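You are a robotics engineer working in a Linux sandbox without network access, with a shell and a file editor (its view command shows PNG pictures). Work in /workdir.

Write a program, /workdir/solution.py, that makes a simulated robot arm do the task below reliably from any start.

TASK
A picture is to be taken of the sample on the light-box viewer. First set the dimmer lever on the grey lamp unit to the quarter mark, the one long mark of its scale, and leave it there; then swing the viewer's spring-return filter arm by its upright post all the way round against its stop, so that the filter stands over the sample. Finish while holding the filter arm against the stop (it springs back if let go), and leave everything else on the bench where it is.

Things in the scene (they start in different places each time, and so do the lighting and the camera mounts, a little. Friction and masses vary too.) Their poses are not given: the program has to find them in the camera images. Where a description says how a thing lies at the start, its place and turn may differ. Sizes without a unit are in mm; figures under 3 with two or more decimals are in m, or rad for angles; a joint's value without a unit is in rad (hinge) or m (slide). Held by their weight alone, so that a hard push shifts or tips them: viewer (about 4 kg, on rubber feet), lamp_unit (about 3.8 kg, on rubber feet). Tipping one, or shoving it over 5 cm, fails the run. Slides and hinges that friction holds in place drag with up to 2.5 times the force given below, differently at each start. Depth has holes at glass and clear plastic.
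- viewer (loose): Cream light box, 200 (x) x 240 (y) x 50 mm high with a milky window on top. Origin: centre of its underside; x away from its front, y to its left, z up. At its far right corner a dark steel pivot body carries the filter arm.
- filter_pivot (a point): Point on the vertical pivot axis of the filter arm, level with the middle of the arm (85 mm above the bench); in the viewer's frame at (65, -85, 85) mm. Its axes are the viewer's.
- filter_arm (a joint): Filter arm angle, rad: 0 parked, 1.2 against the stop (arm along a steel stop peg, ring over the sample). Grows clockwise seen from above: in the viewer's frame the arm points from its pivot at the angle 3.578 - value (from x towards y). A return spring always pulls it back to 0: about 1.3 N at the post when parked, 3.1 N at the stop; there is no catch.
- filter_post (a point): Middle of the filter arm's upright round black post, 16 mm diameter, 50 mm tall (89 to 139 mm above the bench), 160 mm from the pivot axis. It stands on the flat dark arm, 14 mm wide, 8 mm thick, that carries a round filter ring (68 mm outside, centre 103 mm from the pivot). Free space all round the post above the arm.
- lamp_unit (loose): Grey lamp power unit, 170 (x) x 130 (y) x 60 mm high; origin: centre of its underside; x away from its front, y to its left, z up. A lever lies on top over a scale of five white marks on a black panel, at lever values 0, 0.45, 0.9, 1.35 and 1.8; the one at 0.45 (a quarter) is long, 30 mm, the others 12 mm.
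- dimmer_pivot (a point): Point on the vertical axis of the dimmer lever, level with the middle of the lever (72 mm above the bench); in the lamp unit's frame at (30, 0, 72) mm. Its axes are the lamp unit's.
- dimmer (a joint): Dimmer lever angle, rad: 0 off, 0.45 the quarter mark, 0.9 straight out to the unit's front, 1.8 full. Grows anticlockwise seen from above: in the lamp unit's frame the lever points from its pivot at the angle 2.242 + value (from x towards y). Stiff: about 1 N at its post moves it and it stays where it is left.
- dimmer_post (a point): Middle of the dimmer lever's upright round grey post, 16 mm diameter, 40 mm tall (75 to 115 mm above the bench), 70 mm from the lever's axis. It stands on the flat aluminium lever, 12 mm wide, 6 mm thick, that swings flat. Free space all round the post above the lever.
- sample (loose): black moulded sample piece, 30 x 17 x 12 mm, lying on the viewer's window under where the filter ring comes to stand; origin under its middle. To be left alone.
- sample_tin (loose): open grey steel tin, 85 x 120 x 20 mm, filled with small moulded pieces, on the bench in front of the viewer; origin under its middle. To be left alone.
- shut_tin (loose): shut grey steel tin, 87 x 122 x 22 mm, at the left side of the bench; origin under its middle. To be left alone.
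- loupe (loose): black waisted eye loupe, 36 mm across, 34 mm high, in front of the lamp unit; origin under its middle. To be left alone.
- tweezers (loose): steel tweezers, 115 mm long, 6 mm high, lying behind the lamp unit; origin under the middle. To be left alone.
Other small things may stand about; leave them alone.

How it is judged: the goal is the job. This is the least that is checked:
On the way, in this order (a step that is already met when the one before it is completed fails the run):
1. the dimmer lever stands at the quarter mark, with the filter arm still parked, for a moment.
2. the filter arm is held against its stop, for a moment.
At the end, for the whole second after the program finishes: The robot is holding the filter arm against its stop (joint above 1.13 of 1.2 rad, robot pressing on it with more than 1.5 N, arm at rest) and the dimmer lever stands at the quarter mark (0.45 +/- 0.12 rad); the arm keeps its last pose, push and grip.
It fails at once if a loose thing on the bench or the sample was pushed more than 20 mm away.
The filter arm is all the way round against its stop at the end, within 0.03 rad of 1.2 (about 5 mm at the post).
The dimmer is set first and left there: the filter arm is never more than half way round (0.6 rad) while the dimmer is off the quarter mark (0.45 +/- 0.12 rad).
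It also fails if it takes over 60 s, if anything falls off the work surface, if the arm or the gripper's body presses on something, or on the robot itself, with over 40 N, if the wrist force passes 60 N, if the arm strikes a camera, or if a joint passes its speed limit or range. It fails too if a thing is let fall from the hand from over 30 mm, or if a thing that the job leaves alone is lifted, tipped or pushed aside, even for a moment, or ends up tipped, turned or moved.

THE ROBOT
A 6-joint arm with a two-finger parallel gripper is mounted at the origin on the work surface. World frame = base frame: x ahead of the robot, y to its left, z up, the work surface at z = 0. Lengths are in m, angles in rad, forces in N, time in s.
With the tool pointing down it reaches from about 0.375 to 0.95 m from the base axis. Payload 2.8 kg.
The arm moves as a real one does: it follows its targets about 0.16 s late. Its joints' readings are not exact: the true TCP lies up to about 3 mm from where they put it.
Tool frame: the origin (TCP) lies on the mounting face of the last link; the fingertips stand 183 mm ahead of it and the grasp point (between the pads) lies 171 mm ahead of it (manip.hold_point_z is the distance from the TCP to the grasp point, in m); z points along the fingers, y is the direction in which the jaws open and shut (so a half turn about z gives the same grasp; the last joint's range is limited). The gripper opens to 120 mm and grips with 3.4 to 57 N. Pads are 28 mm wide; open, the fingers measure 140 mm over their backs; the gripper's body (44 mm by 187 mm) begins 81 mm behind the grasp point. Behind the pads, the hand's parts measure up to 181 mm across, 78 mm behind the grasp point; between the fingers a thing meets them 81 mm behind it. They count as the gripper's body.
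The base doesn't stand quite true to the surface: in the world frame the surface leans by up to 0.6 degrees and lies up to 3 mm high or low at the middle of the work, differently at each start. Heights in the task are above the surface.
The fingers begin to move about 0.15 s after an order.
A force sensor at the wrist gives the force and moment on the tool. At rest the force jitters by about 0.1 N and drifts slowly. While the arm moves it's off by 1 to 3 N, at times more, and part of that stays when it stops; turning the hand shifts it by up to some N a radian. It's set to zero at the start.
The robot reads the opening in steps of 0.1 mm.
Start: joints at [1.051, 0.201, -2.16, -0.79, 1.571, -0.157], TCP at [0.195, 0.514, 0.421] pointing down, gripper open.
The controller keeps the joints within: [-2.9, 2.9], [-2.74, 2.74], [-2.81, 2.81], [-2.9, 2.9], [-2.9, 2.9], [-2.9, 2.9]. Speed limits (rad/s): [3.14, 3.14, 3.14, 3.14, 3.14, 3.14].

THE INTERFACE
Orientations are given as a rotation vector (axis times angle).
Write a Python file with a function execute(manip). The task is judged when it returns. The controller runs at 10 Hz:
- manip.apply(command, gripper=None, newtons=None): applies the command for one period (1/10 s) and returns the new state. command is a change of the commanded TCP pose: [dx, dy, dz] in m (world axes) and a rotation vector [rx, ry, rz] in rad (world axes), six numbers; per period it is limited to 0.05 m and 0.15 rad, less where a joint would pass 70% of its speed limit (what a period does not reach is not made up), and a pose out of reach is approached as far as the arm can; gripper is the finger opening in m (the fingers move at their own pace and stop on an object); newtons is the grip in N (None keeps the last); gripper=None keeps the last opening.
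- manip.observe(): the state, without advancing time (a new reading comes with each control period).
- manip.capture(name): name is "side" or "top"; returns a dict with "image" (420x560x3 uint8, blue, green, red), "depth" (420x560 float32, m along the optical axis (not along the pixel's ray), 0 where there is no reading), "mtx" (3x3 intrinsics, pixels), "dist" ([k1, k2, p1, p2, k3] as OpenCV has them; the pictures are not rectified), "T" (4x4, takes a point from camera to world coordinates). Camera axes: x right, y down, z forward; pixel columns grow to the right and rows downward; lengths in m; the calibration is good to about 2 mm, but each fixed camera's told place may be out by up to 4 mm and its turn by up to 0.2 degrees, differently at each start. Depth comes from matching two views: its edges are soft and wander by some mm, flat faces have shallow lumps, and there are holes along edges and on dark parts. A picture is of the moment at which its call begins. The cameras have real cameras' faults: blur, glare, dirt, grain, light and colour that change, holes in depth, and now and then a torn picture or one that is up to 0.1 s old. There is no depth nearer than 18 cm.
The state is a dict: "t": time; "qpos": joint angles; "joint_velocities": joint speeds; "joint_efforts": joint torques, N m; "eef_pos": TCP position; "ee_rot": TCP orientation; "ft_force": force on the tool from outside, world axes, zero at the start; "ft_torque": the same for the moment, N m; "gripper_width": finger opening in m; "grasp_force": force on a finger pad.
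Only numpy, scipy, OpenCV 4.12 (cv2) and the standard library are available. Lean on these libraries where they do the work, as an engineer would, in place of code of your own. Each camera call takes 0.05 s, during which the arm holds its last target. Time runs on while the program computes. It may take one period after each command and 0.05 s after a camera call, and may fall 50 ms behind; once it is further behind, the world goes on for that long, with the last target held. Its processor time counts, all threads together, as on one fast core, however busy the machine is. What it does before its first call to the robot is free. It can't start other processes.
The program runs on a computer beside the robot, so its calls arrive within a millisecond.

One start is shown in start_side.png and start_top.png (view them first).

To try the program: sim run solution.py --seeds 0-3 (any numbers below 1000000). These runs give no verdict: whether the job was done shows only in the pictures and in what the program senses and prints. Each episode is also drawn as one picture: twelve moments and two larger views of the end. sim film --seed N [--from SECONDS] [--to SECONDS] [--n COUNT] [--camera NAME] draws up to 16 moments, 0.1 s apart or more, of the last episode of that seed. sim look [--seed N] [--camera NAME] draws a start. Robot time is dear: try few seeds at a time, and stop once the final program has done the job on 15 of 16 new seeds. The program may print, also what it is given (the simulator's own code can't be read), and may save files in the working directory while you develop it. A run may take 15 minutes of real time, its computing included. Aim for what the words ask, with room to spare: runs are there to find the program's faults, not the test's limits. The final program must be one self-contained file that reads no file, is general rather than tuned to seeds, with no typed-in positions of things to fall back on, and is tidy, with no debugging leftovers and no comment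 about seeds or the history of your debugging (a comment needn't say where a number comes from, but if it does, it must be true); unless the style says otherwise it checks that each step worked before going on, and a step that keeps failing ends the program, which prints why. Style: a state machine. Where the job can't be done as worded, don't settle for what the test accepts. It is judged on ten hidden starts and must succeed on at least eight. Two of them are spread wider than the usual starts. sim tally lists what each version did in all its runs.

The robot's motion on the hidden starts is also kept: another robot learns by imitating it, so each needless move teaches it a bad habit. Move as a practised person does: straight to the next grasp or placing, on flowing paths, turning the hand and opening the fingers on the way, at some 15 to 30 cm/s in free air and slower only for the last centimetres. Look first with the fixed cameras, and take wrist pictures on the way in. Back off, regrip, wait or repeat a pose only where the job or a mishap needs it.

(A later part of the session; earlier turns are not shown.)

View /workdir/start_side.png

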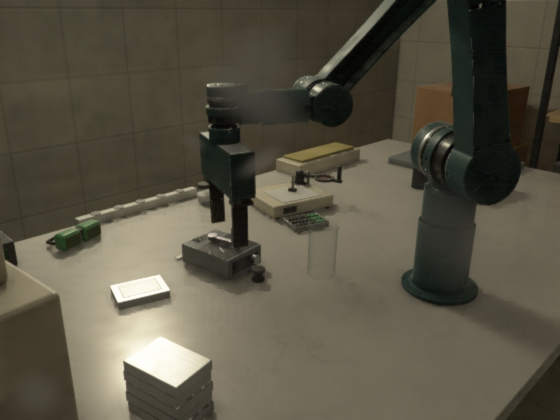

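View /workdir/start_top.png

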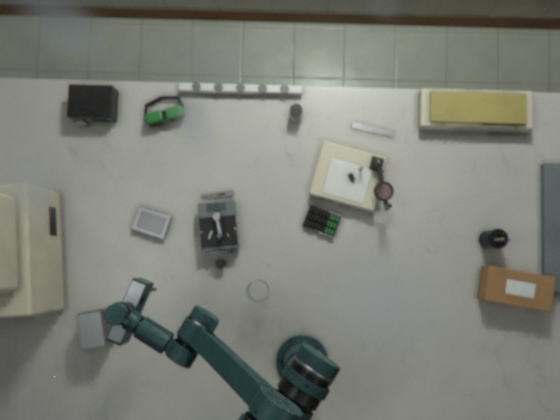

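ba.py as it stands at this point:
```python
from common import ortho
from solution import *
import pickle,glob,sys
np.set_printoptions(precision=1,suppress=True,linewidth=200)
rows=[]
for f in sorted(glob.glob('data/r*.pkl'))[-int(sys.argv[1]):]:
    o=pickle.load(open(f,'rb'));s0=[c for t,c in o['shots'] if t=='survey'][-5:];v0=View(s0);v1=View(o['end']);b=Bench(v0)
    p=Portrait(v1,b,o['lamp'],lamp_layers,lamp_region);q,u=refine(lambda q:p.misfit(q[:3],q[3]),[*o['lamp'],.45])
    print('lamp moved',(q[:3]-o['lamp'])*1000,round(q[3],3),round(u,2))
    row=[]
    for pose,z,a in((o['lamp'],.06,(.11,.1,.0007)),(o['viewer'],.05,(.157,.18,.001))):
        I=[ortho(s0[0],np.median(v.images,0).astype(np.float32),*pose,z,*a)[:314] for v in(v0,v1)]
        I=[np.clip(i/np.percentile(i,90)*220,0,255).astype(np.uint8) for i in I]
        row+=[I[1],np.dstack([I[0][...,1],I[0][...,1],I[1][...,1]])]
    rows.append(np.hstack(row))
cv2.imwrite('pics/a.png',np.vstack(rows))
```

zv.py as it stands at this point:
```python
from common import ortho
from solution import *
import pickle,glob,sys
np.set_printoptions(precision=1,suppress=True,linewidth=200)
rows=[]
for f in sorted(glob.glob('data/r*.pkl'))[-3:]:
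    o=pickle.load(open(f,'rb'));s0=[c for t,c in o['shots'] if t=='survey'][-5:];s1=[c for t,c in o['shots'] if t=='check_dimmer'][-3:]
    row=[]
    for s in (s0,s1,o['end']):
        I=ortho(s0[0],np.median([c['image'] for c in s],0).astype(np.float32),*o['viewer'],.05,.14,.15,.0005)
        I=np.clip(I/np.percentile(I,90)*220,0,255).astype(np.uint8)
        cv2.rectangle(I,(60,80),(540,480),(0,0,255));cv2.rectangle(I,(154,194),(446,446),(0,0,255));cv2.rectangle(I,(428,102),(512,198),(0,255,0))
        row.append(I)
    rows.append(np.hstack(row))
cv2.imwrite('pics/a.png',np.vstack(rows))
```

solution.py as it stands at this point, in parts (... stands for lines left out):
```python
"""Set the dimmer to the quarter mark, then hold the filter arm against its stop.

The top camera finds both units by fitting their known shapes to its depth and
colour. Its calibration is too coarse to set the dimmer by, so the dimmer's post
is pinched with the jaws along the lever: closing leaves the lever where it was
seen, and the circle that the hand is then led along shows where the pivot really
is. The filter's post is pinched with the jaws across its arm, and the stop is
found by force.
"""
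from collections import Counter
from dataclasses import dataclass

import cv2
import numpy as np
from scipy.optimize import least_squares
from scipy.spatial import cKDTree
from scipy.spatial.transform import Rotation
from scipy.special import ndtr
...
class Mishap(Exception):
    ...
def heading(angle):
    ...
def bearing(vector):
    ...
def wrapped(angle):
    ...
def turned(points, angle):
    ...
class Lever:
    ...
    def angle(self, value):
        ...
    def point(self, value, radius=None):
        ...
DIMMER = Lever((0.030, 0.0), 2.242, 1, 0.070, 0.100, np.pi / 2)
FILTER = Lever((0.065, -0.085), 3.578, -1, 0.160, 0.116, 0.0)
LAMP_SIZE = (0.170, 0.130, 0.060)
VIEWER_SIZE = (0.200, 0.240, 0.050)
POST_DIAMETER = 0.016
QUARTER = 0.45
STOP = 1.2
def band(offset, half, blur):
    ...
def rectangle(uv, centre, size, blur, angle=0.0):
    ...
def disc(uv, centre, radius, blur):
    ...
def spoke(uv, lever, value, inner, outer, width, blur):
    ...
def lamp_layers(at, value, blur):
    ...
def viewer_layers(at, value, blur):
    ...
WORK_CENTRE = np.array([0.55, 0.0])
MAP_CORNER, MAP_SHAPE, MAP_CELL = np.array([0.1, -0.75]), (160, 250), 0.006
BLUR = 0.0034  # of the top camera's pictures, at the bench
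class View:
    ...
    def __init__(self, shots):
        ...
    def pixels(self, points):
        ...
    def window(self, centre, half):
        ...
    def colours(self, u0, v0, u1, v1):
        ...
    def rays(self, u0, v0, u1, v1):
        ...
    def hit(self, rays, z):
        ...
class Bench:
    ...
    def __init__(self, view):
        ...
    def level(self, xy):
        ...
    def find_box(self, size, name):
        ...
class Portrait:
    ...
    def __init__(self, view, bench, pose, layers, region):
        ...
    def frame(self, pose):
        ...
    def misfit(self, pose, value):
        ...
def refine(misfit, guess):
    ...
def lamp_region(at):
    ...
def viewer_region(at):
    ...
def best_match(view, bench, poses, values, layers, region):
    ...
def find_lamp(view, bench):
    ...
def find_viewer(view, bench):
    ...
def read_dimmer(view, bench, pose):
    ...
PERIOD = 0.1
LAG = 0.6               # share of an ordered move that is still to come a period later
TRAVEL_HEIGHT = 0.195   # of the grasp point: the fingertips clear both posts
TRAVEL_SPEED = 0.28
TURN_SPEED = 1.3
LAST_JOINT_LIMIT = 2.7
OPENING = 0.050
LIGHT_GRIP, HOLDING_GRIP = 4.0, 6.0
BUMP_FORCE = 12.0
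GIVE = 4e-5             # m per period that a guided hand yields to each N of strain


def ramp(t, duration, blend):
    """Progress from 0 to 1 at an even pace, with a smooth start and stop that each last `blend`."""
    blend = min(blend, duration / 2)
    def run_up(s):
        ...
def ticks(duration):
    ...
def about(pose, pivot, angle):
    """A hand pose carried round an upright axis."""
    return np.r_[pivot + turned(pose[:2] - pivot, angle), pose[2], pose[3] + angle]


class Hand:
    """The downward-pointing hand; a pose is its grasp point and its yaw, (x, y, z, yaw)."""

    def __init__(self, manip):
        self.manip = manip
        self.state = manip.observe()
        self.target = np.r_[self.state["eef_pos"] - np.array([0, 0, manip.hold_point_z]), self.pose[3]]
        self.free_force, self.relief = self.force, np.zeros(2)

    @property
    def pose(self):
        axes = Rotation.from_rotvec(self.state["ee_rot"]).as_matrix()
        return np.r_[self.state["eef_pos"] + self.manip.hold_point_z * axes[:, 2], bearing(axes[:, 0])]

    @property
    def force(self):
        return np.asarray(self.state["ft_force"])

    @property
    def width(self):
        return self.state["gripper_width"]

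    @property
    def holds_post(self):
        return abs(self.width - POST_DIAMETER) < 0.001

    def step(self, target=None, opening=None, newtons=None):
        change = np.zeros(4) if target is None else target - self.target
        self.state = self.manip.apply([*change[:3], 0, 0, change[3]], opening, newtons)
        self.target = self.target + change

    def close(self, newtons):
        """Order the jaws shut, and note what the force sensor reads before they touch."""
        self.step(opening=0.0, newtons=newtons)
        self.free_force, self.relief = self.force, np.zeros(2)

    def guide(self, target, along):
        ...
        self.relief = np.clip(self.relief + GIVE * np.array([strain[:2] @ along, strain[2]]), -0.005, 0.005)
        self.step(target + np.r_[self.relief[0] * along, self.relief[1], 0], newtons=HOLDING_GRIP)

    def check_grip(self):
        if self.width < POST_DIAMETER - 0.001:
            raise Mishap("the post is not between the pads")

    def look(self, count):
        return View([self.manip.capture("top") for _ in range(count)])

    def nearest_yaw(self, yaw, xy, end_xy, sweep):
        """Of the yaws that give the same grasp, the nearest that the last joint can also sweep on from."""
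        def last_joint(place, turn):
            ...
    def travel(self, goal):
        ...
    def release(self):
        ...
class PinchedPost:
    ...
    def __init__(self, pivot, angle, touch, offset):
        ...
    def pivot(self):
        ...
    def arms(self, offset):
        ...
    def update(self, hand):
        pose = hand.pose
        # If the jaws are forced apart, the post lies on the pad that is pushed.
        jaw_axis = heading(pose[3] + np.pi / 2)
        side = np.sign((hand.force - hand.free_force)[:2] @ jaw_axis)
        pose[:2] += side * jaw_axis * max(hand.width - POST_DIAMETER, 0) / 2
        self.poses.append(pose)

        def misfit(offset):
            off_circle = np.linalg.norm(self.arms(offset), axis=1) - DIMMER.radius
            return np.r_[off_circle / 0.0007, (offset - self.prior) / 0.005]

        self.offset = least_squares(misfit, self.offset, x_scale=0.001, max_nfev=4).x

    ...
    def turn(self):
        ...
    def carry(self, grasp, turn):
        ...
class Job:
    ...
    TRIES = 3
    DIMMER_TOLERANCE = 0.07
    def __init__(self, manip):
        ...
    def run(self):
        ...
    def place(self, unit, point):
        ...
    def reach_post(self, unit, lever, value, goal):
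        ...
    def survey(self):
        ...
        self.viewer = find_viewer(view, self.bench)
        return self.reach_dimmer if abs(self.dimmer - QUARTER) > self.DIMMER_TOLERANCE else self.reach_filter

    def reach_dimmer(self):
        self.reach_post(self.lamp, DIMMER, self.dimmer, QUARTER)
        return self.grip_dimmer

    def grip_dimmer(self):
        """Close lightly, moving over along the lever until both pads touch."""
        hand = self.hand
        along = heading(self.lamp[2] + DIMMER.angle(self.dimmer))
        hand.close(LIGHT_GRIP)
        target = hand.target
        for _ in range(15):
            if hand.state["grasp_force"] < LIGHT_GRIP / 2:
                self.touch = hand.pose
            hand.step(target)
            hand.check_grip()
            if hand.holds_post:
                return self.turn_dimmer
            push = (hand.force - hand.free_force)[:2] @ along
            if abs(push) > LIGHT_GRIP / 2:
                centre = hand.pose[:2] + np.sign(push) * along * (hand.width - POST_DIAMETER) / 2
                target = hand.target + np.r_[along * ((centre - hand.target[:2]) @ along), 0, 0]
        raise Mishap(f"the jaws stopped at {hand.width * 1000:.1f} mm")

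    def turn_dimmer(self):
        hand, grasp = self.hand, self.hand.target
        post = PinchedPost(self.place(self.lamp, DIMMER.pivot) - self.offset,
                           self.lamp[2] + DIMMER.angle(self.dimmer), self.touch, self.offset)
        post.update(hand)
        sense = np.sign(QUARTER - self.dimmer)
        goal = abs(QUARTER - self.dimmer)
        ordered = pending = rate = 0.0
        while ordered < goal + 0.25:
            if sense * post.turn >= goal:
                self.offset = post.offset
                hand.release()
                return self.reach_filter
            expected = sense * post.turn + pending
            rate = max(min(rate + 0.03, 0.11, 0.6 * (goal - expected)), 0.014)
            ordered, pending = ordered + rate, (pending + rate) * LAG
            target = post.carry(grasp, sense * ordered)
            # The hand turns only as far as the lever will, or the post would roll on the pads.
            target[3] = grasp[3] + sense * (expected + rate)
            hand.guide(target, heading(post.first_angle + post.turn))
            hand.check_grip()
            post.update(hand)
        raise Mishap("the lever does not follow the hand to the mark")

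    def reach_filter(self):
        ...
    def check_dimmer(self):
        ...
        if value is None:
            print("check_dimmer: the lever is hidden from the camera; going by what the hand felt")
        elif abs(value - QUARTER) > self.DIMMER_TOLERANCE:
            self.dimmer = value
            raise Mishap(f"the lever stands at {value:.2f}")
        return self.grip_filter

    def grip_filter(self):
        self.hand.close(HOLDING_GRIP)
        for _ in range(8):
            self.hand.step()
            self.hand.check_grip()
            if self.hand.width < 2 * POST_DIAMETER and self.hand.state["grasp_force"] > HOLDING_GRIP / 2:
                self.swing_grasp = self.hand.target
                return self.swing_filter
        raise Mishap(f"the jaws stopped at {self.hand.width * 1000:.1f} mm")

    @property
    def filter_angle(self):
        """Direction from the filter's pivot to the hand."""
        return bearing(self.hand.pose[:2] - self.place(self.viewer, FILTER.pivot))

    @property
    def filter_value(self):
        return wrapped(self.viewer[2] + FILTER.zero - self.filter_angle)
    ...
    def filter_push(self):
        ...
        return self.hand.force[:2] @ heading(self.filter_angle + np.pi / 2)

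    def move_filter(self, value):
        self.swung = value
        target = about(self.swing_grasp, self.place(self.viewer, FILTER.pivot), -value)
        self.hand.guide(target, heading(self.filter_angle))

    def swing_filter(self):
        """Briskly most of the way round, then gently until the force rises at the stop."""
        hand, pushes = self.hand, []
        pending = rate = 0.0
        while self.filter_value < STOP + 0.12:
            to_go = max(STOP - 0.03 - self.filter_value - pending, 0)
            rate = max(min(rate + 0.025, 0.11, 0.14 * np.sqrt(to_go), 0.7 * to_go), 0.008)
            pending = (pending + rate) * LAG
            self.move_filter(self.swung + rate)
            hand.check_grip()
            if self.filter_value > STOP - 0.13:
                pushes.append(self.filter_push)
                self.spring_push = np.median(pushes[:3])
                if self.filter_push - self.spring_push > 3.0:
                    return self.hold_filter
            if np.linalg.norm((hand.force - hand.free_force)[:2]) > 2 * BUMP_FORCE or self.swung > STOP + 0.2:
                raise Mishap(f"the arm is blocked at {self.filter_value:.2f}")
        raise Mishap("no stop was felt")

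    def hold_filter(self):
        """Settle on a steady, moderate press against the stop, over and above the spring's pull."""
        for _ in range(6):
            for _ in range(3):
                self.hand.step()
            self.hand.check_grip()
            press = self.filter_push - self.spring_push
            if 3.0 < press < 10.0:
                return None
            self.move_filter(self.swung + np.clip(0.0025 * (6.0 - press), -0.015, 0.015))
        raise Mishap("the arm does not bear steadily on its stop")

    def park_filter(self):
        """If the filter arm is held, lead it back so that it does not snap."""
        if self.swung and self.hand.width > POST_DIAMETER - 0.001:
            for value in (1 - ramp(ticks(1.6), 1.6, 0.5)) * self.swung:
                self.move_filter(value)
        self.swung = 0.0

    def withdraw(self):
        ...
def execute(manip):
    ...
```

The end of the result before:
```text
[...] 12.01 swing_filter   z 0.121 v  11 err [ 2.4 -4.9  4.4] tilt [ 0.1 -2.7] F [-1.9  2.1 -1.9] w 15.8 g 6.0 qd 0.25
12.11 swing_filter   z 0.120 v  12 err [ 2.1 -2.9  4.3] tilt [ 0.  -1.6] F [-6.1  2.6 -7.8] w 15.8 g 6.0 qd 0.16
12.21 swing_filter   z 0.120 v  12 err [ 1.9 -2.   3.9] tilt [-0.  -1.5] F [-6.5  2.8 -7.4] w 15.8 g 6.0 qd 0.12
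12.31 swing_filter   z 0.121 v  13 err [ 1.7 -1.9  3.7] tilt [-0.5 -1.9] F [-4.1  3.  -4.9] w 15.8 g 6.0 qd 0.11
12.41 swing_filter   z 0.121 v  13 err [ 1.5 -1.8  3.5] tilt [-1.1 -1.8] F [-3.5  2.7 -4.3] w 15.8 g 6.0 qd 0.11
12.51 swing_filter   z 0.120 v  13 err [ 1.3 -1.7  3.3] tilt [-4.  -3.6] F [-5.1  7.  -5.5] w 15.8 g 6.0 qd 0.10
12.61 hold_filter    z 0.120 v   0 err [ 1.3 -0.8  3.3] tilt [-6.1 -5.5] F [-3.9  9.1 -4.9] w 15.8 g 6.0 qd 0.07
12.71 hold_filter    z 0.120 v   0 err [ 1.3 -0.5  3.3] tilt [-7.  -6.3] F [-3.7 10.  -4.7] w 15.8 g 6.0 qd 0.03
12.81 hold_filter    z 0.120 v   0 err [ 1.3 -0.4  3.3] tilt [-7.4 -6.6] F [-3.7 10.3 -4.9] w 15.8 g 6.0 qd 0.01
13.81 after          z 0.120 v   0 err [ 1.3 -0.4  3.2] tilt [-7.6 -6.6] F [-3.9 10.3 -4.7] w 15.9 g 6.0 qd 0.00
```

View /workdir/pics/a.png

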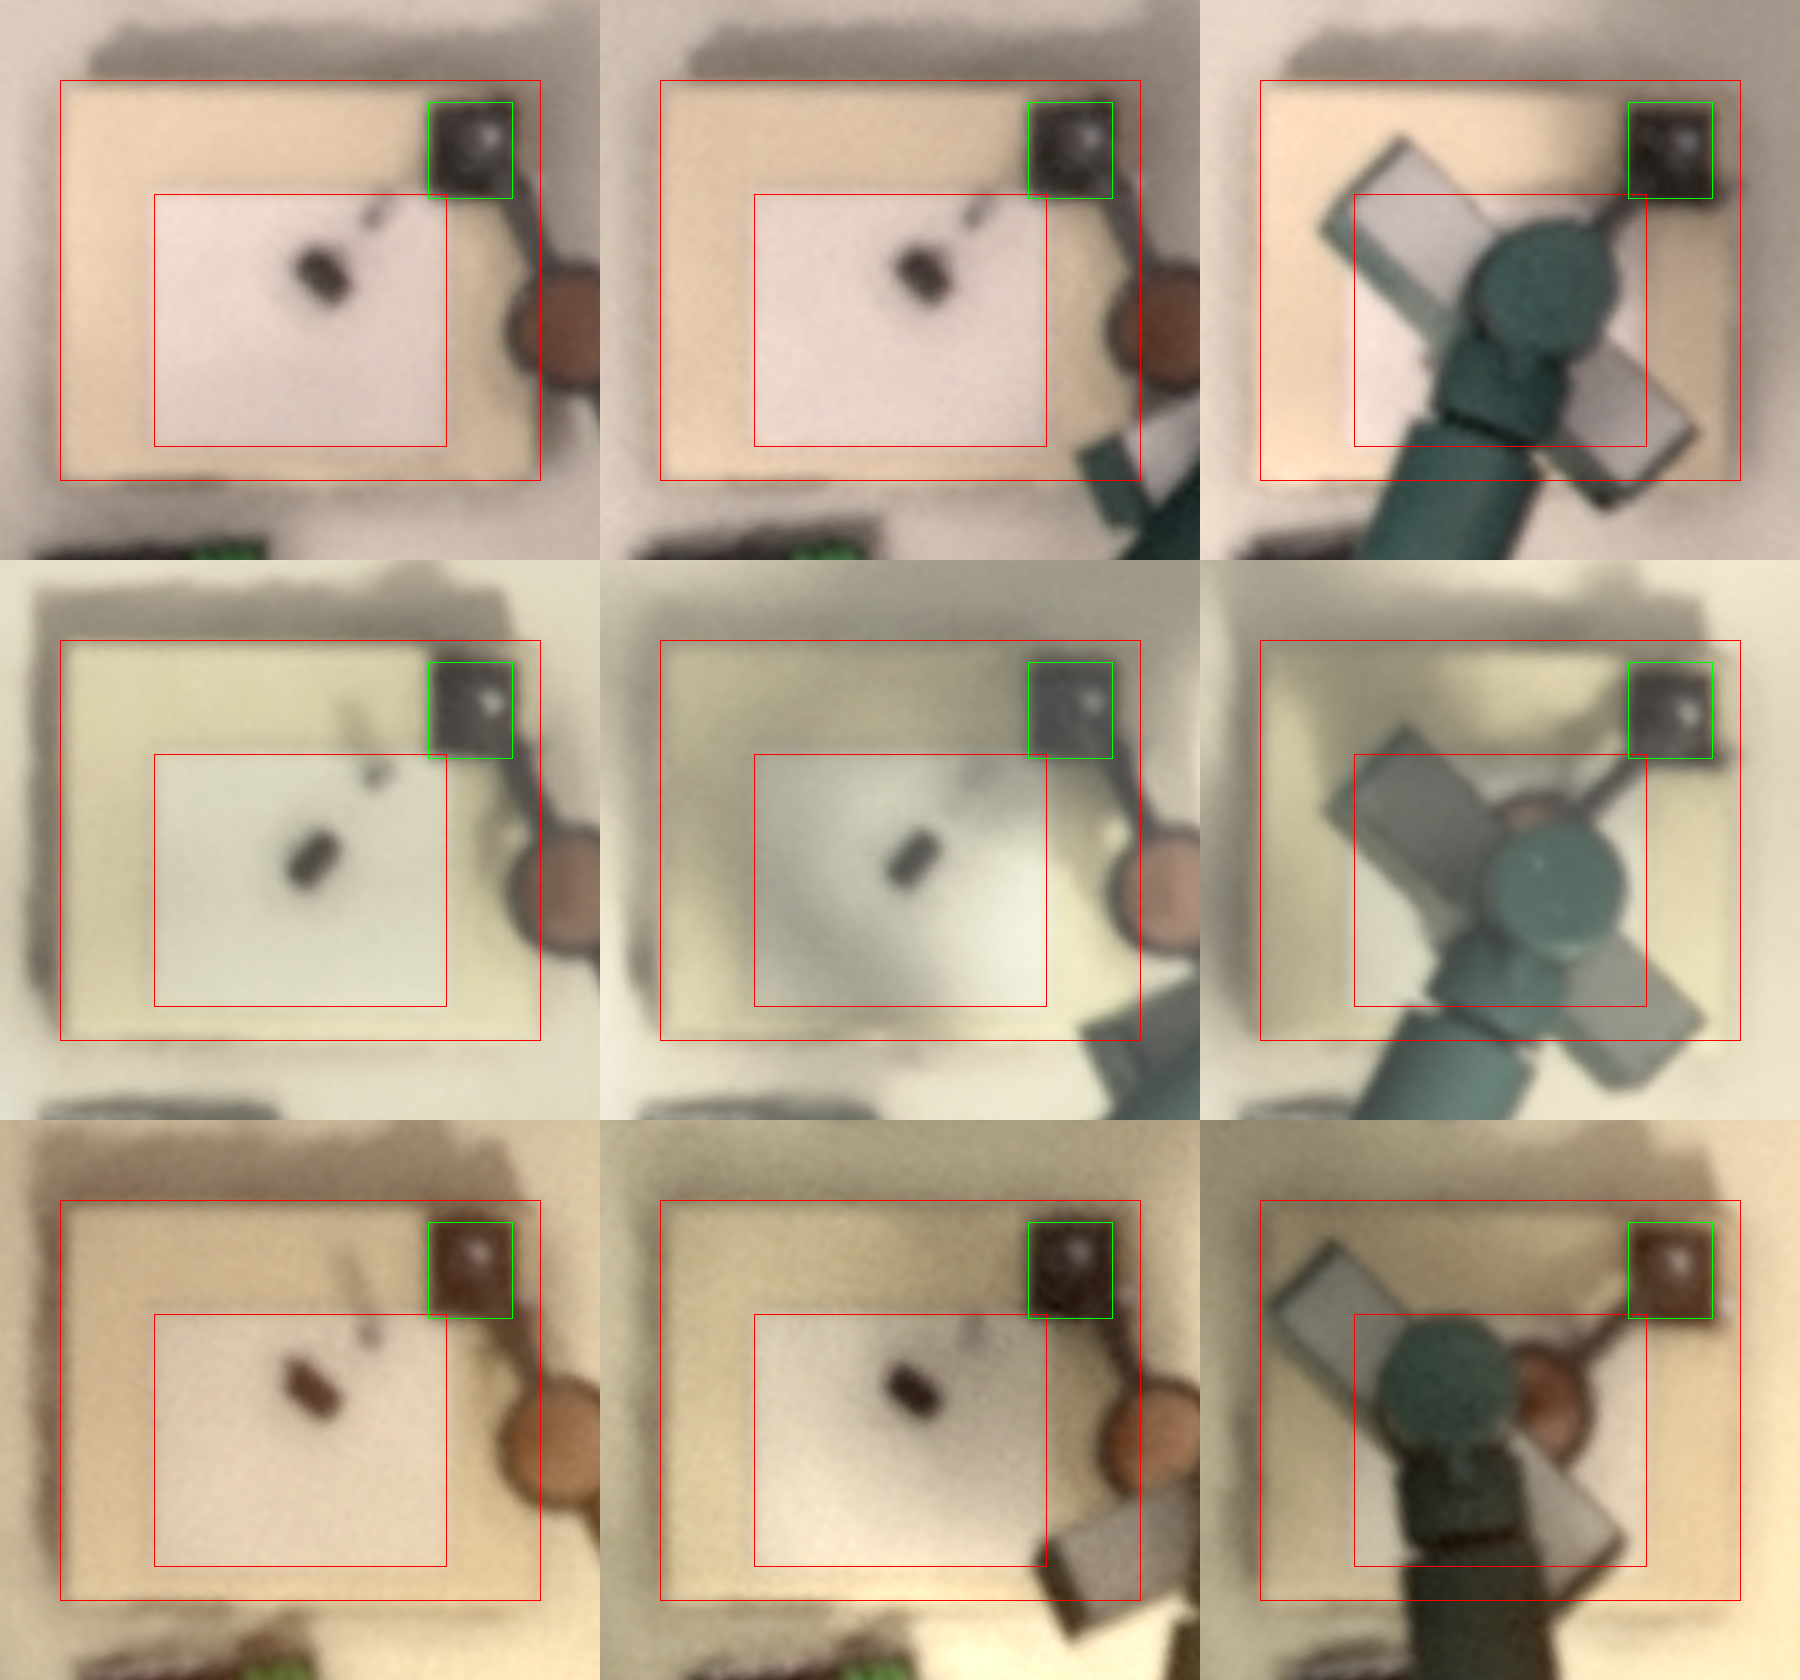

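```bash
cd /workdir; cat > an3.py <<'E'
from solution import *
import pickle,glob,sys
np.set_printoptions(precision=1,suppress=True,linewidth=220)
for f in sorted(glob.glob('data/r*.pkl'))[-int(sys.argv[1]):]:
    o=pickle.load(open(f,'rb'));L=o['viewer'];P=L[:2]+turned(np.array(FILTER.pivot),L[2])+o['offset'];F0=None;print('--',L)
    for t,c,g,s in o['log']:
        if t in('grip_filter','swing_filter','hold_filter','after'):
            if F0 is None:F0=s['ft_force']
            M=Rotation.from_rotvec(s['ee_rot']).as_matrix();gp=s['eef_pos']+M[:,2]*.1712
            a=bearing(gp[:2]-P);v=-wrapped(a-L[2]-FILTER.zero);F=s['ft_force']-F0
            print(t[:4],'%.3f rad %.1f z %.1f'%(v,np.linalg.norm(gp[:2]-P)*1000-160,gp[2]*1000),np.array([F[:2]@heading(a),F[:2]@heading(a+np.pi/2),F[2]]),'w %.1f g %.1f'%(s['gripper_width']*1000,s['grasp_force']))
E
python3 an3.py 2
```

```text
-- [ 0.5 -0.2 -0.2]
grip 0.006 rad -2.2 z 121.7 [0. 0. 0.] w 50.1 g 0.0
grip 0.007 rad -2.0 z 121.3 [-0.2  0.1  0.1] w 43.8 g 0.0
grip 0.007 rad -1.8 z 121.0 [-0.3  2.3 -1. ] w 19.1 g 0.6
grip 0.006 rad -1.8 z 121.0 [-0.5  1.6  0.1] w 15.8 g 6.0
swin 0.007 rad -1.8 z 121.0 [-0.7  2.2  0.1] w 15.8 g 6.0
swin 0.018 rad -1.8 z 120.8 [-3.4  1.6  5. ] w 15.8 g 6.0
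swin 0.045 rad -1.7 z 120.5 [-4.9  2.3  9.9] w 15.8 g 6.0
swin 0.104 rad -2.0 z 120.4 [-5.   1.7  8.8] w 15.8 g 6.0
swin 0.192 rad -2.5 z 120.4 [-5.4  1.9  6.2] w 15.8 g 6.0
swin 0.296 rad -3.1 z 120.4 [-7.1  1.5  2.6] w 15.8 g 6.0
swin 0.407 rad -3.7 z 120.5 [-9.   1.9 -0.9] w 15.8 g 6.0
swin 0.516 rad -3.7 z 120.5 [-7.6  2.3 -1.6] w 15.8 g 6.0
swin 0.625 rad -4.0 z 120.4 [-9.4  2.3 -2.3] w 15.8 g 6.0
swin 0.727 rad -4.2 z 120.4 [-9.7  1.9 -3.3] w 15.8 g 6.0
swin 0.818 rad -4.6 z 120.4 [-8.7  2.2 -3.2] w 15.8 g 6.0
swin 0.900 rad -4.3 z 120.4 [-9.7  1.6 -3.8] w 15.8 g 6.0
swin 0.970 rad -3.0 z 120.5 [-10.5   1.9  -4.7] w 15.8 g 6.0
swin 1.029 rad -2.2 z 120.6 [-9.3  1.7 -9.6] w 15.8 g 6.0
swin 1.077 rad -1.9 z 120.6 [-7.   1.5 -8.5] w 15.8 g 6.0
swin 1.114 rad -2.1 z 120.5 [-2.7  2.5 -4.1] w 15.8 g 6.0
swin 1.139 rad -2.4 z 120.4 [0.3 1.7 1.4] w 15.8 g 6.0
swin 1.160 rad -2.5 z 120.3 [4.6 2.1 7.3] w 15.8 g 6.0
swin 1.174 rad -2.6 z 120.3 [4.9 2.4 6.9] w 15.8 g 6.0
swin 1.181 rad -2.6 z 120.3 [2.5 2.6 4.4] w 15.8 g 6.0
swin 1.189 rad -2.6 z 120.3 [2.  2.3 3.8] w 15.8 g 6.0
swin 1.194 rad -2.6 z 120.3 [3.6 6.4 5.1] w 15.8 g 6.0
hold 1.197 rad -2.6 z 120.3 [2.4 8.5 4.5] w 15.8 g 6.0
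hold 1.198 rad -2.7 z 120.2 [2.3 9.5 4.3] w 15.8 g 6.0
hold 1.198 rad -2.7 z 120.2 [2.2 9.7 4.6] w 15.8 g 6.0
afte 1.198 rad -2.6 z 120.2 [2.5 9.7 4.3] w 15.9 g 6.0
-- [ 0.7 -0.1 -0.3]
grip 0.011 rad -1.9 z 121.2 [0. 0. 0.] w 50.1 g 0.0
grip 0.011 rad -1.7 z 120.9 [0.1 0.2 0. ] w 43.8 g 0.0
grip 0.009 rad -1.5 z 120.8 [ 0.2  1.8 -1.1] w 19.1 g 0.6
grip 0.009 rad -1.4 z 120.7 [0.1 1.1 0.1] w 15.8 g 6.0
swin 0.008 rad -1.4 z 120.8 [0.3 1.1 0.3] w 15.8 g 6.0
swin 0.014 rad -1.3 z 120.7 [-3.5  1.7 -0.4] w 15.8 g 6.0
swin 0.041 rad -1.4 z 120.5 [-0.2  1.1  7.4] w 15.8 g 6.0
swin 0.096 rad -1.8 z 119.7 [ 1.   1.6 11.8] w 15.8 g 6.0
swin 0.182 rad -2.1 z 119.4 [ 2.5  1.7 13.4] w 15.8 g 6.0
swin 0.285 rad -2.4 z 119.4 [ 2.2  2.  11.7] w 15.8 g 6.0
swin 0.394 rad -2.6 z 119.5 [-3.4  2.   5.7] w 15.8 g 6.0
swin 0.502 rad -1.3 z 119.7 [-6.5  2.7 -2.6] w 15.8 g 6.0
swin 0.607 rad 0.4 z 119.8 [-5.9  2.9 -7.6] w 15.8 g 6.0
swin 0.708 rad 0.5 z 119.7 [-3.6  1.6 -8.3] w 15.8 g 6.0
swin 0.803 rad 0.2 z 119.6 [-1.2  0.5 -3.9] w 15.8 g 6.0
swin 0.889 rad 0.0 z 119.4 [-0.2  0.8 -1.7] w 15.8 g 6.0
swin 0.964 rad -0.2 z 119.3 [ 1.2  0.1 -0.4] w 15.8 g 6.0
swin 1.027 rad -0.3 z 119.3 [1.6 1.  0.4] w 15.8 g 6.0
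swin 1.077 rad -0.4 z 119.2 [0.9 0.5 0.6] w 15.8 g 6.0
swin 1.116 rad -0.5 z 119.2 [1.2 1.  1.8] w 15.8 g 6.0
swin 1.140 rad -0.5 z 119.2 [0.3 1.1 0.5] w 15.8 g 6.0
swin 1.157 rad -0.5 z 119.2 [-0.8  1.3 -2.1] w 15.8 g 6.0
swin 1.171 rad -0.5 z 119.3 [-2.9  0.5 -5.5] w 15.8 g 6.0
swin 1.183 rad -0.4 z 119.4 [-4.6  0.8 -7.8] w 15.8 g 6.0
swin 1.193 rad -0.4 z 119.3 [-5.2  1.1 -7.7] w 15.8 g 6.0
swin 1.203 rad -0.5 z 119.3 [-4.   1.3 -6.4] w 15.8 g 6.0
swin 1.209 rad -0.5 z 119.2 [-0.2  6.3 -0.4] w 15.8 g 6.0
hold 1.213 rad -0.5 z 119.0 [1.  9.1 3.3] w 16.1 g 6.0
hold 1.217 rad -0.6 z 119.0 [1.  9.6 3.5] w 17.4 g 6.0
hold 1.218 rad -0.6 z 119.0 [1.  9.4 3.7] w 17.7 g 6.0
afte 1.219 rad -0.6 z 119.0 [0.7 9.1 3.5] w 17.9 g 6.0
```

```bash
cd /workdir; python3 - <<'E'
s=open('solution.py').read()
def rep(a,b):
    global s
    assert s.count(a)==1,a
    s=s.replace(a,b)
def between(a,b,new):
    global s
    i=s.index(a);j=s.index(b,i);s=s[:i]+new+s[j:]
rep('''is. The filter's post is pinched with the jaws across its arm, and the stop is
found by force.
''','''is. The filter's post is held loosely between jaws that lie across its arm, and
the stop is found by force. Both units slide under some 10 N, so the grip is light.
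''')
rep('''LIGHT_GRIP, HOLDING_GRIP = 4.0, 6.0
''','''LOOSE_HOLD = POST_DIAMETER + 0.002
GRIP = 3.6              # a single pad gives way at about twice this
''')
between('    def close(self','    def look(self','''    def close(self, opening):
        """Order the jaws to close, and note what the force sensor reads before they touch."""
        self.step(opening=opening, newtons=GRIP)
        self.free_force = self.force

''')
rep("        self.free_force, self.relief = self.force, np.zeros(2)\n","        self.free_force = self.force\n")
rep('''    @property
    def holds_post(self):
        return abs(self.width - POST_DIAMETER) < 0.001
''','''    @property
    def load(self):
        """The force that has come on since the jaws began to close."""
        return self.force - self.free_force
''')
rep("(hand.force - hand.free_force)[:2] @ jaw_axis","hand.load[:2] @ jaw_axis")
between('    def grip_dimmer','    def turn_dimmer','''    def check_pinch(self):
        if self.hand.width < POST_DIAMETER - 0.001:
            raise Mishap("the post is not between the pads")

    def grip_dimmer(self):
        """Close on the post, moving over along the lever until both pads touch."""
        hand = self.hand
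        along = heading(self.lamp[2] + DIMMER.angle(self.dimmer))
        hand.close(0.0)
        shift = pending = 0.0
        for _ in range(20):
            if hand.state["grasp_force"] < GRIP / 2:
                self.touch = hand.pose
            hand.step(hand.target + np.r_[shift * along, 0, 0])
            self.check_pinch()
            gap, push = hand.width - POST_DIAMETER, hand.load[:2] @ along
            if gap < 0.001:
                return self.turn_dimmer
            pending = (pending + shift) * LAG
            shift = np.sign(push) * gap / 2 - pending if abs(push) > GRIP else 0.0
        raise Mishap(f"the jaws stopped at {hand.width * 1000:.1f} mm")

''')
rep('''        ordered = pending = rate = 0.0
''','''        ordered = pending = rate = 0.0
        relief = np.zeros(2)
''')
rep('''            hand.guide(target, heading(post.first_angle + post.turn))
            hand.check_grip()
''','''            # It yields where the lever can't: along the lever, and up and down.
            along = heading(post.first_angle + post.turn)
            relief += GIVE * np.array([hand.load[:2] @ along, hand.load[2]])
            hand.step(target + np.r_[relief[0] * along, relief[1], 0])
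            self.check_pinch()
''')
between('    def grip_filter','    @property','''    def grip_filter(self):
        """Close loosely: the spring keeps the post on one pad, where it is free to slide."""
        self.hand.close(LOOSE_HOLD)
        for _ in range(3):
            self.hand.step()
            if self.hand.width < LOOSE_HOLD + 0.004:
                break
        if self.hand.width > 2 * LOOSE_HOLD:
            raise Mishap(f"the jaws stopped at {self.hand.width * 1000:.1f} mm")
        self.swing_grasp = self.hand.target
        return self.swing_filter

''')
between('        target = about(self.swing_grasp','    def swing_filter','''        self.hand.step(about(self.swing_grasp, self.place(self.viewer, FILTER.pivot), -value))

''')
rep('''            self.move_filter(self.swung + rate)
            hand.check_grip()
''','''            self.move_filter(self.swung + rate)
''')
rep("            self.hand.check_grip()\n","")
rep("self.spring_push > 3.0:","self.spring_push > 2.0:")
rep("np.linalg.norm((hand.force - hand.free_force)[:2]) > 2 * BUMP_FORCE","np.linalg.norm(hand.load[:2]) > 2 * BUMP_FORCE")
rep("if 3.0 < press < 10.0:","if 2.0 < press < 7.0:")
rep("(6.0 - press)","(4.0 - press)")
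rep("if self.swung and self.hand.width > POST_DIAMETER - 0.001:","if self.swung:")
open('solution.py','w').write(s)
E
sim run dbg.py --seeds 2,10,11,4 2>&1 | grep -v -e drawn -e printed; python3 ba.py 4; python3 an3.py 2;python3 an.py 2
```

```text
seed 2: ran (15.11 s, 0.61 s of it while the program computed)
  peaks (forces smoothed over 0.04 s; joint_speed as a share of its limit): {'wrist_N': 10.26, 'joint_speed': 0.45}
    Done: the dimmer is at the quarter mark and the filter arm is held against its stop.
    RES T 12.4 dimmer 1.50 -> 0.395 0.397 off [-0.1 -0.6] filter 1.239 press 4.0 F 10/9 w 22.5 qd 0.001 vshift [-1. -1.] 0.96 lamp [0.5, 0.32, -0.15] viewer [0.58, -0.27, -0.71]
seed 10: ran (15.56 s, 0.56 s of it while the program computed)
  peaks (forces smoothed over 0.04 s; joint_speed as a share of its limit): {'wrist_N': 9.47, 'joint_speed': 0.44}
    Done: the dimmer is at the quarter mark and the filter arm is held against its stop.
    RES T 12.9 dimmer 1.70 -> 0.464 0.465 off [ 7.7 -3. ] filter 1.220 press 4.2 F 11/6 w 22.1 qd 0.001 vshift [-1.5  0. ] 0.94 lamp [0.62, 0.19, 0.26] viewer [0.55, -0.25, -0.18]
seed 11: ran (15.47 s, 0.57 s of it while the program computed)
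  peaks (forces smoothed over 0.04 s; joint_speed as a share of its limit): {'wrist_N': 9.94, 'joint_speed': 0.45}
    Done: the dimmer is at the quarter mark and the filter arm is held against its stop.
    RES T 12.8 dimmer 1.46 -> 0.466 0.461 off [8.2 1.7] filter 1.206 press 4.5 F 11/10 w 21.2 qd 0.001 vshift [-2.  0.] 0.95 lamp [0.56, 0.34, -0.51] viewer [0.45, -0.23, -0.16]
seed 4: ran (14.28 s, 0.58 s of it while the program computed)
  peaks (forces smoothed over 0.04 s; joint_speed as a share of its limit): {'wrist_N': 10.43, 'joint_speed': 0.45}
    Done: the dimmer is at the quarter mark and the filter arm is held against its stop.
    RES T 11.6 dimmer 1.41 -> 0.437 0.435 off [4.  0.5] filter 1.223 press 3.6 F 10/6 w 20.7 qd 0.002 vshift [-1.5  0. ] 0.95 lamp [0.58, 0.21, 0.14] viewer [0.65, -0.08, -0.35]
4 run
lamp moved [-0.2 -0.1 -2.9] 0.435 0.14
lamp moved [-0.2 -0.1  1. ] 0.397 0.15
lamp moved [ 0.2 -0.3 -2.5] 0.465 0.12
lamp moved [-0.1 -0.1 -6.4] 0.461 0.18
-- [ 0.5 -0.3 -0.2]
grip 0.008 rad -2.1 z 119.5 [0. 0. 0.] w 50.1 g 0.0
grip 0.009 rad -1.9 z 119.2 [-0.1 -0.2 -0.1] w 43.8 g 0.0
grip 0.009 rad -1.8 z 118.9 [-0.2  0.  -0.3] w 23.1 g 0.0
grip 0.008 rad -1.7 z 118.9 [-0.6  0.8 -1. ] w 18.6 g 0.6
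swin 0.008 rad -1.7 z 118.9 [-1.2  1.7 -0.9] w 18.0 g 0.7
swin 0.020 rad -0.9 z 118.1 [-1.3  2.7  1. ] w 18.0 g 0.7
swin 0.057 rad 1.8 z 114.8 [-0.8  2.7  0.4] w 18.0 g 0.7
swin 0.116 rad 1.9 z 114.4 [-0.1  3.   1. ] w 18.0 g 0.8
swin 0.199 rad 1.6 z 114.5 [-0.7  1.8 -1.5] w 18.0 g 0.9
swin 0.298 rad 1.3 z 114.5 [-2.6  0.8 -2. ] w 18.0 g 0.9
swin 0.404 rad 1.0 z 114.6 [-1.9  2.1 -1.7] w 18.0 g 1.0
swin 0.511 rad 0.8 z 114.7 [-2.4  2.2 -1.1] w 18.0 g 1.1
swin 0.617 rad 0.5 z 114.8 [-3.2  1.7 -1.8] w 18.0 g 1.2
swin 0.718 rad 0.4 z 114.8 [-3.   2.7 -1. ] w 18.0 g 1.2
swin 0.810 rad 0.2 z 114.9 [-3.2  1.3 -1.7] w 18.0 g 1.3
swin 0.891 rad 1.3 z 115.0 [-3.1  1.5 -0.5] w 18.0 g 1.3
swin 0.961 rad 2.8 z 115.2 [-2.3  1.3 -3.2] w 18.0 g 1.4
swin 1.022 rad 2.7 z 116.4 [-0.6  2.  -3. ] w 18.0 g 1.5
swin 1.072 rad 2.5 z 116.9 [-0.9  2.1 -2.3] w 18.0 g 1.5
swin 1.110 rad 2.4 z 116.9 [-1.9  1.4 -3.4] w 18.0 g 1.5
swin 1.136 rad 2.4 z 116.9 [-1.1  1.8 -2.9] w 18.0 g 1.5
swin 1.157 rad 2.4 z 116.9 [ 0.1  1.6 -2.5] w 18.0 g 1.6
swin 1.176 rad 1.9 z 117.3 [ 0.4  1.9 -2.4] w 18.0 g 1.6
swin 1.192 rad 1.3 z 117.9 [-0.1  1.8 -2.8] w 18.0 g 1.6
swin 1.204 rad 1.1 z 118.1 [ 0.7  3.4 -2.4] w 18.0 g 2.2
swin 1.208 rad 1.1 z 118.0 [ 2.1  6.7 -0.6] w 18.2 g 3.7
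hold 1.215 rad 1.0 z 118.1 [ 1.   5.8 -1.6] w 20.6 g 3.6
hold 1.219 rad 1.0 z 118.1 [ 1.1  5.8 -0.9] w 21.6 g 3.6
hold 1.220 rad 0.9 z 118.1 [ 0.8  5.9 -1. ] w 21.9 g 3.6
afte 1.220 rad 1.0 z 118.0 [ 1.   6.  -1.2] w 22.1 g 3.6
-- [ 0.5 -0.2 -0.2]
grip 0.006 rad -2.3 z 121.7 [0. 0. 0.] w 50.1 g 0.0
grip 0.007 rad -2.0 z 121.2 [-0.1  0.8 -0. ] w 43.8 g 0.0
grip 0.007 rad -1.8 z 121.0 [-0.2  1.7 -0.8] w 23.1 g 0.6
grip 0.006 rad -1.8 z 121.0 [-0.1  1.7 -0.7] w 18.6 g 0.7
swin 0.007 rad -1.7 z 120.9 [-0.8  1.9 -0.2] w 18.0 g 0.7
swin 0.022 rad -1.1 z 120.2 [-0.9  1.9  1. ] w 18.0 g 0.7
swin 0.060 rad 1.0 z 117.6 [-0.1  1.9  0.2] w 18.0 g 0.8
swin 0.121 rad 1.1 z 117.1 [-0.7  2.1 -0.5] w 18.0 g 0.8
swin 0.205 rad 0.9 z 117.0 [-1.   1.3 -1.4] w 18.0 g 0.9
swin 0.304 rad 0.8 z 117.1 [-0.6  1.6 -1.6] w 18.0 g 1.0
swin 0.410 rad 0.7 z 117.1 [-0.2  2.1 -1.7] w 18.0 g 1.1
swin 0.517 rad 0.5 z 117.3 [-1.5  2.4 -1. ] w 18.0 g 1.1
swin 0.623 rad 0.4 z 117.4 [-1.8  2.  -1.4] w 18.0 g 1.2
swin 0.723 rad 0.3 z 117.5 [-0.6  2.1 -1. ] w 18.0 g 1.3
swin 0.814 rad 0.2 z 117.6 [-1.5  1.5 -1.2] w 18.0 g 1.3
swin 0.895 rad 0.3 z 117.7 [-2.5  1.7 -1.3] w 18.0 g 1.4
swin 0.966 rad 1.7 z 117.7 [-3.   1.5 -0.8] w 18.0 g 1.4
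swin 1.025 rad 3.0 z 117.8 [-1.8  1.5 -1.9] w 18.0 g 1.4
swin 1.074 rad 3.1 z 118.4 [ 0.3  2.8 -2.6] w 18.0 g 1.5
swin 1.112 rad 3.1 z 118.8 [ 0.6  1.5 -2.7] w 18.0 g 1.5
swin 1.136 rad 3.0 z 119.2 [ 0.4  2.  -2.6] w 18.0 g 1.5
swin 1.155 rad 2.9 z 119.3 [ 2.4  2.3 -3.2] w 18.0 g 1.6
swin 1.173 rad 2.0 z 120.0 [ 2.6  2.6 -2. ] w 18.0 g 1.6
swin 1.188 rad 1.5 z 120.1 [ 3.8  2.4 -0.5] w 18.0 g 1.7
swin 1.195 rad 1.5 z 120.0 [5.7 6.  1.3] w 18.0 g 3.2
hold 1.201 rad 1.4 z 120.0 [4.5 6.1 0.8] w 19.7 g 3.6
hold 1.205 rad 1.4 z 120.0 [4.6 6.2 0.5] w 20.7 g 3.6
hold 1.206 rad 1.4 z 120.0 [4.5 6.5 0.7] w 21.0 g 3.6
afte 1.206 rad 1.3 z 120.1 [4.7 6.4 0.4] w 21.2 g 3.6
--- 1.695 0.465 [ 7.7 -3. ]
grip val 1.696 rad -2.2 tan -7.4 z 106.8 F [1.2 1.5 0.1] w 50.1 Tz -0.060
grip val 1.696 rad -1.9 tan -7.5 z 105.9 F [0.6 1.4 0.3] w 43.8 Tz -0.064
grip val 1.695 rad -1.6 tan -7.8 z 105.2 F [ 0.3  1.2 -0.1] w 19.1 Tz -0.070
grip val 1.694 rad -0.1 tan -6.8 z 105.1 F [5.2 1.5 3.7] w 15.8 Tz -0.091
turn val 1.694 rad -0.1 tan -6.8 z 105.1 F [5.7 0.5 4.2] w 15.8 Tz -0.095
turn val 1.679 rad -0.1 tan -6.0 z 105.1 F [4.1 2.6 3.9] w 15.8 Tz -0.057
turn val 1.643 rad -0.0 tan -5.3 z 104.8 F [2.9 3.1 6.9] w 15.8 Tz -0.070
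turn val 1.591 rad 0.0 tan -7.0 z 102.9 F [0.7 4.2 5.9] w 15.8 Tz -0.056
turn val 1.519 rad 0.1 tan -9.0 z 102.3 F [-0.6  3.9  4.1] w 15.8 Tz -0.076
turn val 1.424 rad 0.0 tan -9.8 z 102.3 F [-0.6  3.7  4.8] w 15.8 Tz -0.085
turn val 1.314 rad 0.0 tan -9.7 z 102.3 F [0.8 2.6 5.5] w 15.8 Tz -0.075
turn val 1.198 rad -0.0 tan -9.3 z 102.2 F [4.1 2.8 6.8] w 15.8 Tz -0.063
turn val 1.083 rad -0.1 tan -9.1 z 101.9 F [5.  3.4 5.6] w 15.8 Tz -0.073
turn val 0.968 rad -0.0 tan -9.3 z 102.0 F [1.7 1.8 3.8] w 15.8 Tz -0.058
turn val 0.853 rad 0.4 tan -9.3 z 102.2 F [-7.   3.  -3.6] w 16.5 Tz 0.046
turn val 0.736 rad 0.7 tan -8.4 z 103.0 F [-7.2  1.5 -7.7] w 17.1 Tz 0.059
turn val 0.625 rad -0.0 tan -8.2 z 104.5 F [-4.8  1.  -4.6] w 15.8 Tz 0.024
turn val 0.542 rad -0.0 tan -8.3 z 104.5 F [-1.7  1.2 -1. ] w 15.8 Tz -0.017
turn val 0.488 rad -0.1 tan -8.0 z 104.5 F [-1.5  1.2 -0.3] w 15.8 Tz 0.007
turn val 0.448 rad -0.1 tan -7.1 z 104.4 F [-1.1  0.8 -0.9] w 15.8 Tz 0.042
turn val 0.419 rad -0.1 tan -6.4 z 104.4 F [-0.9  0.2 -0.2] w 15.8 Tz 0.059
turn val 0.402 rad -0.1 tan -7.1 z 104.4 F [-0.4  1.2 -1.1] w 15.8 Tz -0.024
turn val 0.397 rad -0.1 tan -8.8 z 104.9 F [-0.1  1.5 -0.2] w 22.1 Tz -0.009
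--- 1.461 0.461 [8.2 1.7]
grip val 1.461 rad 5.5 tan -1.6 z 106.5 F [-0.4  0.2  0.1] w 50.1 Tz -0.010
grip val 1.461 rad 5.8 tan -1.4 z 105.4 F [-0.8  0.2 -0.1] w 43.8 Tz -0.002
grip val 1.461 rad 5.1 tan -1.0 z 105.1 F [-8.2 -1.8 -6.6] w 25.8 Tz 0.019
grip val 1.460 rad 4.8 tan -0.6 z 104.9 F [-8.1 -1.  -3.2] w 25.0 Tz 0.016
grip val 1.460 rad 3.7 tan -0.3 z 104.8 F [-7.  -1.6  1. ] w 22.8 Tz 0.027
grip val 1.460 rad 1.2 tan -0.3 z 104.8 F [-7.5 -1.9 -1.6] w 17.7 Tz 0.030
grip val 1.460 rad 0.2 tan -0.3 z 104.8 F [-4.8 -0.8  0.1] w 15.8 Tz 0.011
turn val 1.460 rad 0.2 tan -0.3 z 104.8 F [-4.5 -0.7  1.6] w 15.8 Tz 0.013
turn val 1.447 rad 0.0 tan 0.2 z 104.3 F [2.5 1.  7.4] w 15.8 Tz -0.004
turn val 1.411 rad -0.2 tan 1.7 z 102.6 F [6.  2.6 6.5] w 15.9 Tz -0.006
turn val 1.359 rad -0.4 tan 0.5 z 102.2 F [6.6 2.8 5.5] w 16.4 Tz -0.009
turn val 1.292 rad -0.7 tan -1.7 z 102.3 F [7.  1.2 5. ] w 17.1 Tz -0.004
turn val 1.205 rad -0.8 tan -3.1 z 102.3 F [5.5 1.3 4.8] w 17.3 Tz -0.003
turn val 1.100 rad -0.6 tan -3.6 z 102.3 F [7.7 1.4 5.1] w 17.0 Tz -0.005
turn val 0.986 rad -0.1 tan -3.5 z 102.3 F [7.7 2.3 3.3] w 15.9 Tz -0.010
turn val 0.869 rad -0.0 tan -2.9 z 102.4 F [6.2 2.  2.8] w 15.9 Tz -0.002
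turn val 0.752 rad -0.0 tan -2.3 z 102.5 F [5.7 1.3 1. ] w 15.9 Tz 0.019
turn val 0.643 rad 0.0 tan -2.2 z 102.5 F [4.1 1.3 1.2] w 15.9 Tz 0.020
turn val 0.554 rad 0.0 tan -2.2 z 102.5 F [2.4 1.3 0.1] w 15.9 Tz 0.017
turn val 0.495 rad 0.0 tan -1.7 z 102.5 F [2.5 2.1 0.7] w 15.8 Tz 0.043
turn val 0.452 rad 0.0 tan -0.7 z 102.6 F [2.2 1.  0.1] w 15.8 Tz 0.043
turn val 0.423 rad 0.0 tan -0.0 z 102.6 F [1.2 1.5 0.2] w 15.8 Tz 0.059
turn val 0.406 rad 0.1 tan -0.1 z 102.6 F [-1.1  1.6 -2.8] w 15.8 Tz 0.045
turn val 0.399 rad 1.5 tan -1.4 z 103.7 F [ 0.2  0.7 -0.5] w 22.1 Tz 0.006
```

```bash
cd /workdir; python3 an.py 3 | head -32; sed -i 's/\[-3:\]:/[-4:]:/; s/for s in (s0,s1,o\[.end.\])/for s in (s0,o["end"])/' zv.py; python3 zv.py; python3 -c "
import cv2,numpy as np
a=cv2.imread('pics/a.png');cv2.imwrite('pics/a.png',np.vstack([a[i*560+40:i*560+300] for i in range(4)]))"
```

View /workdir/pics/a.png

```text
--- 1.5 0.397 [-0.1 -0.6]
grip val 1.501 rad -4.1 tan -2.4 z 110.6 F [-0.4 -0.3 -0.3] w 50.1 Tz 0.008
grip val 1.501 rad -3.7 tan -2.2 z 108.8 F [-0.4 -0.6  0. ] w 43.8 Tz 0.006
grip val 1.501 rad -2.9 tan -2.0 z 107.7 F [ 6.3 -0.6  6.4] w 21.8 Tz 0.006
grip val 1.501 rad -1.8 tan -2.0 z 107.2 F [ 6.3 -0.5  7.8] w 19.5 Tz -0.004
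grip val 1.501 rad -0.3 tan -2.0 z 106.5 F [ 6.7 -0.3  7.5] w 16.4 Tz -0.007
turn val 1.501 rad 0.1 tan -2.0 z 106.4 F [ 3.3 -0.2  4.5] w 15.9 Tz 0.001
turn val 1.479 rad 0.1 tan -0.4 z 106.4 F [2.8 0.7 4.2] w 15.9 Tz 0.041
turn val 1.439 rad 0.0 tan 1.5 z 106.5 F [1.6 0.9 3.1] w 15.8 Tz 0.045
turn val 1.388 rad -0.0 tan 0.7 z 106.7 F [ 0.7  1.2 -0.5] w 15.8 Tz 0.006
turn val 1.324 rad -0.0 tan -1.5 z 106.6 F [2.8 0.9 2.8] w 15.8 Tz -0.012
turn val 1.242 rad -0.1 tan -3.4 z 106.6 F [4.3 1.6 3. ] w 15.9 Tz -0.004
turn val 1.141 rad -0.1 tan -4.3 z 106.6 F [6.6 1.4 4.6] w 15.9 Tz -0.004
turn val 1.027 rad -0.1 tan -4.3 z 106.7 F [5.7 0.8 4.4] w 15.9 Tz -0.004
turn val 0.910 rad -0.1 tan -4.0 z 106.8 F [4.4 1.2 3.2] w 15.8 Tz 0.013
turn val 0.792 rad -0.0 tan -3.6 z 106.9 F [5.8 1.5 2.5] w 15.8 Tz 0.020
turn val 0.676 rad -0.0 tan -3.3 z 107.0 F [5.4 1.5 2.7] w 15.8 Tz 0.014
turn val 0.576 rad -0.0 tan -3.2 z 107.1 F [3.3 1.7 1.5] w 15.8 Tz 0.010
turn val 0.507 rad 0.0 tan -2.7 z 107.2 F [1.8 0.6 0.7] w 15.8 Tz 0.029
turn val 0.459 rad 0.0 tan -1.6 z 107.2 F [ 1.7  0.3 -0.4] w 15.8 Tz 0.042
turn val 0.425 rad 0.1 tan -0.7 z 107.3 F [ 1.3  1.5 -0.2] w 15.8 Tz 0.041
turn val 0.406 rad 0.1 tan -0.9 z 107.3 F [-0.7  1.2 -1.7] w 15.8 Tz 0.024
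turn val 0.399 rad 0.7 tan -2.4 z 108.0 F [-1.3  1.1 -0.3] w 22.1 Tz -0.001
--- 1.695 0.465 [ 7.7 -3. ]
grip val 1.696 rad -2.2 tan -7.4 z 106.8 F [1.2 1.5 0.1] w 50.1 Tz -0.060
grip val 1.696 rad -1.9 tan -7.5 z 105.9 F [0.6 1.4 0.3] w 43.8 Tz -0.064
grip val 1.695 rad -1.6 tan -7.8 z 105.2 F [ 0.3  1.2 -0.1] w 19.1 Tz -0.070
grip val 1.694 rad -0.1 tan -6.8 z 105.1 F [5.2 1.5 3.7] w 15.8 Tz -0.091
turn val 1.694 rad -0.1 tan -6.8 z 105.1 F [5.7 0.5 4.2] w 15.8 Tz -0.095
turn val 1.679 rad -0.1 tan -6.0 z 105.1 F [4.1 2.6 3.9] w 15.8 Tz -0.057
turn val 1.643 rad -0.0 tan -5.3 z 104.8 F [2.9 3.1 6.9] w 15.8 Tz -0.070
turn val 1.591 rad 0.0 tan -7.0 z 102.9 F [0.7 4.2 5.9] w 15.8 Tz -0.056
```

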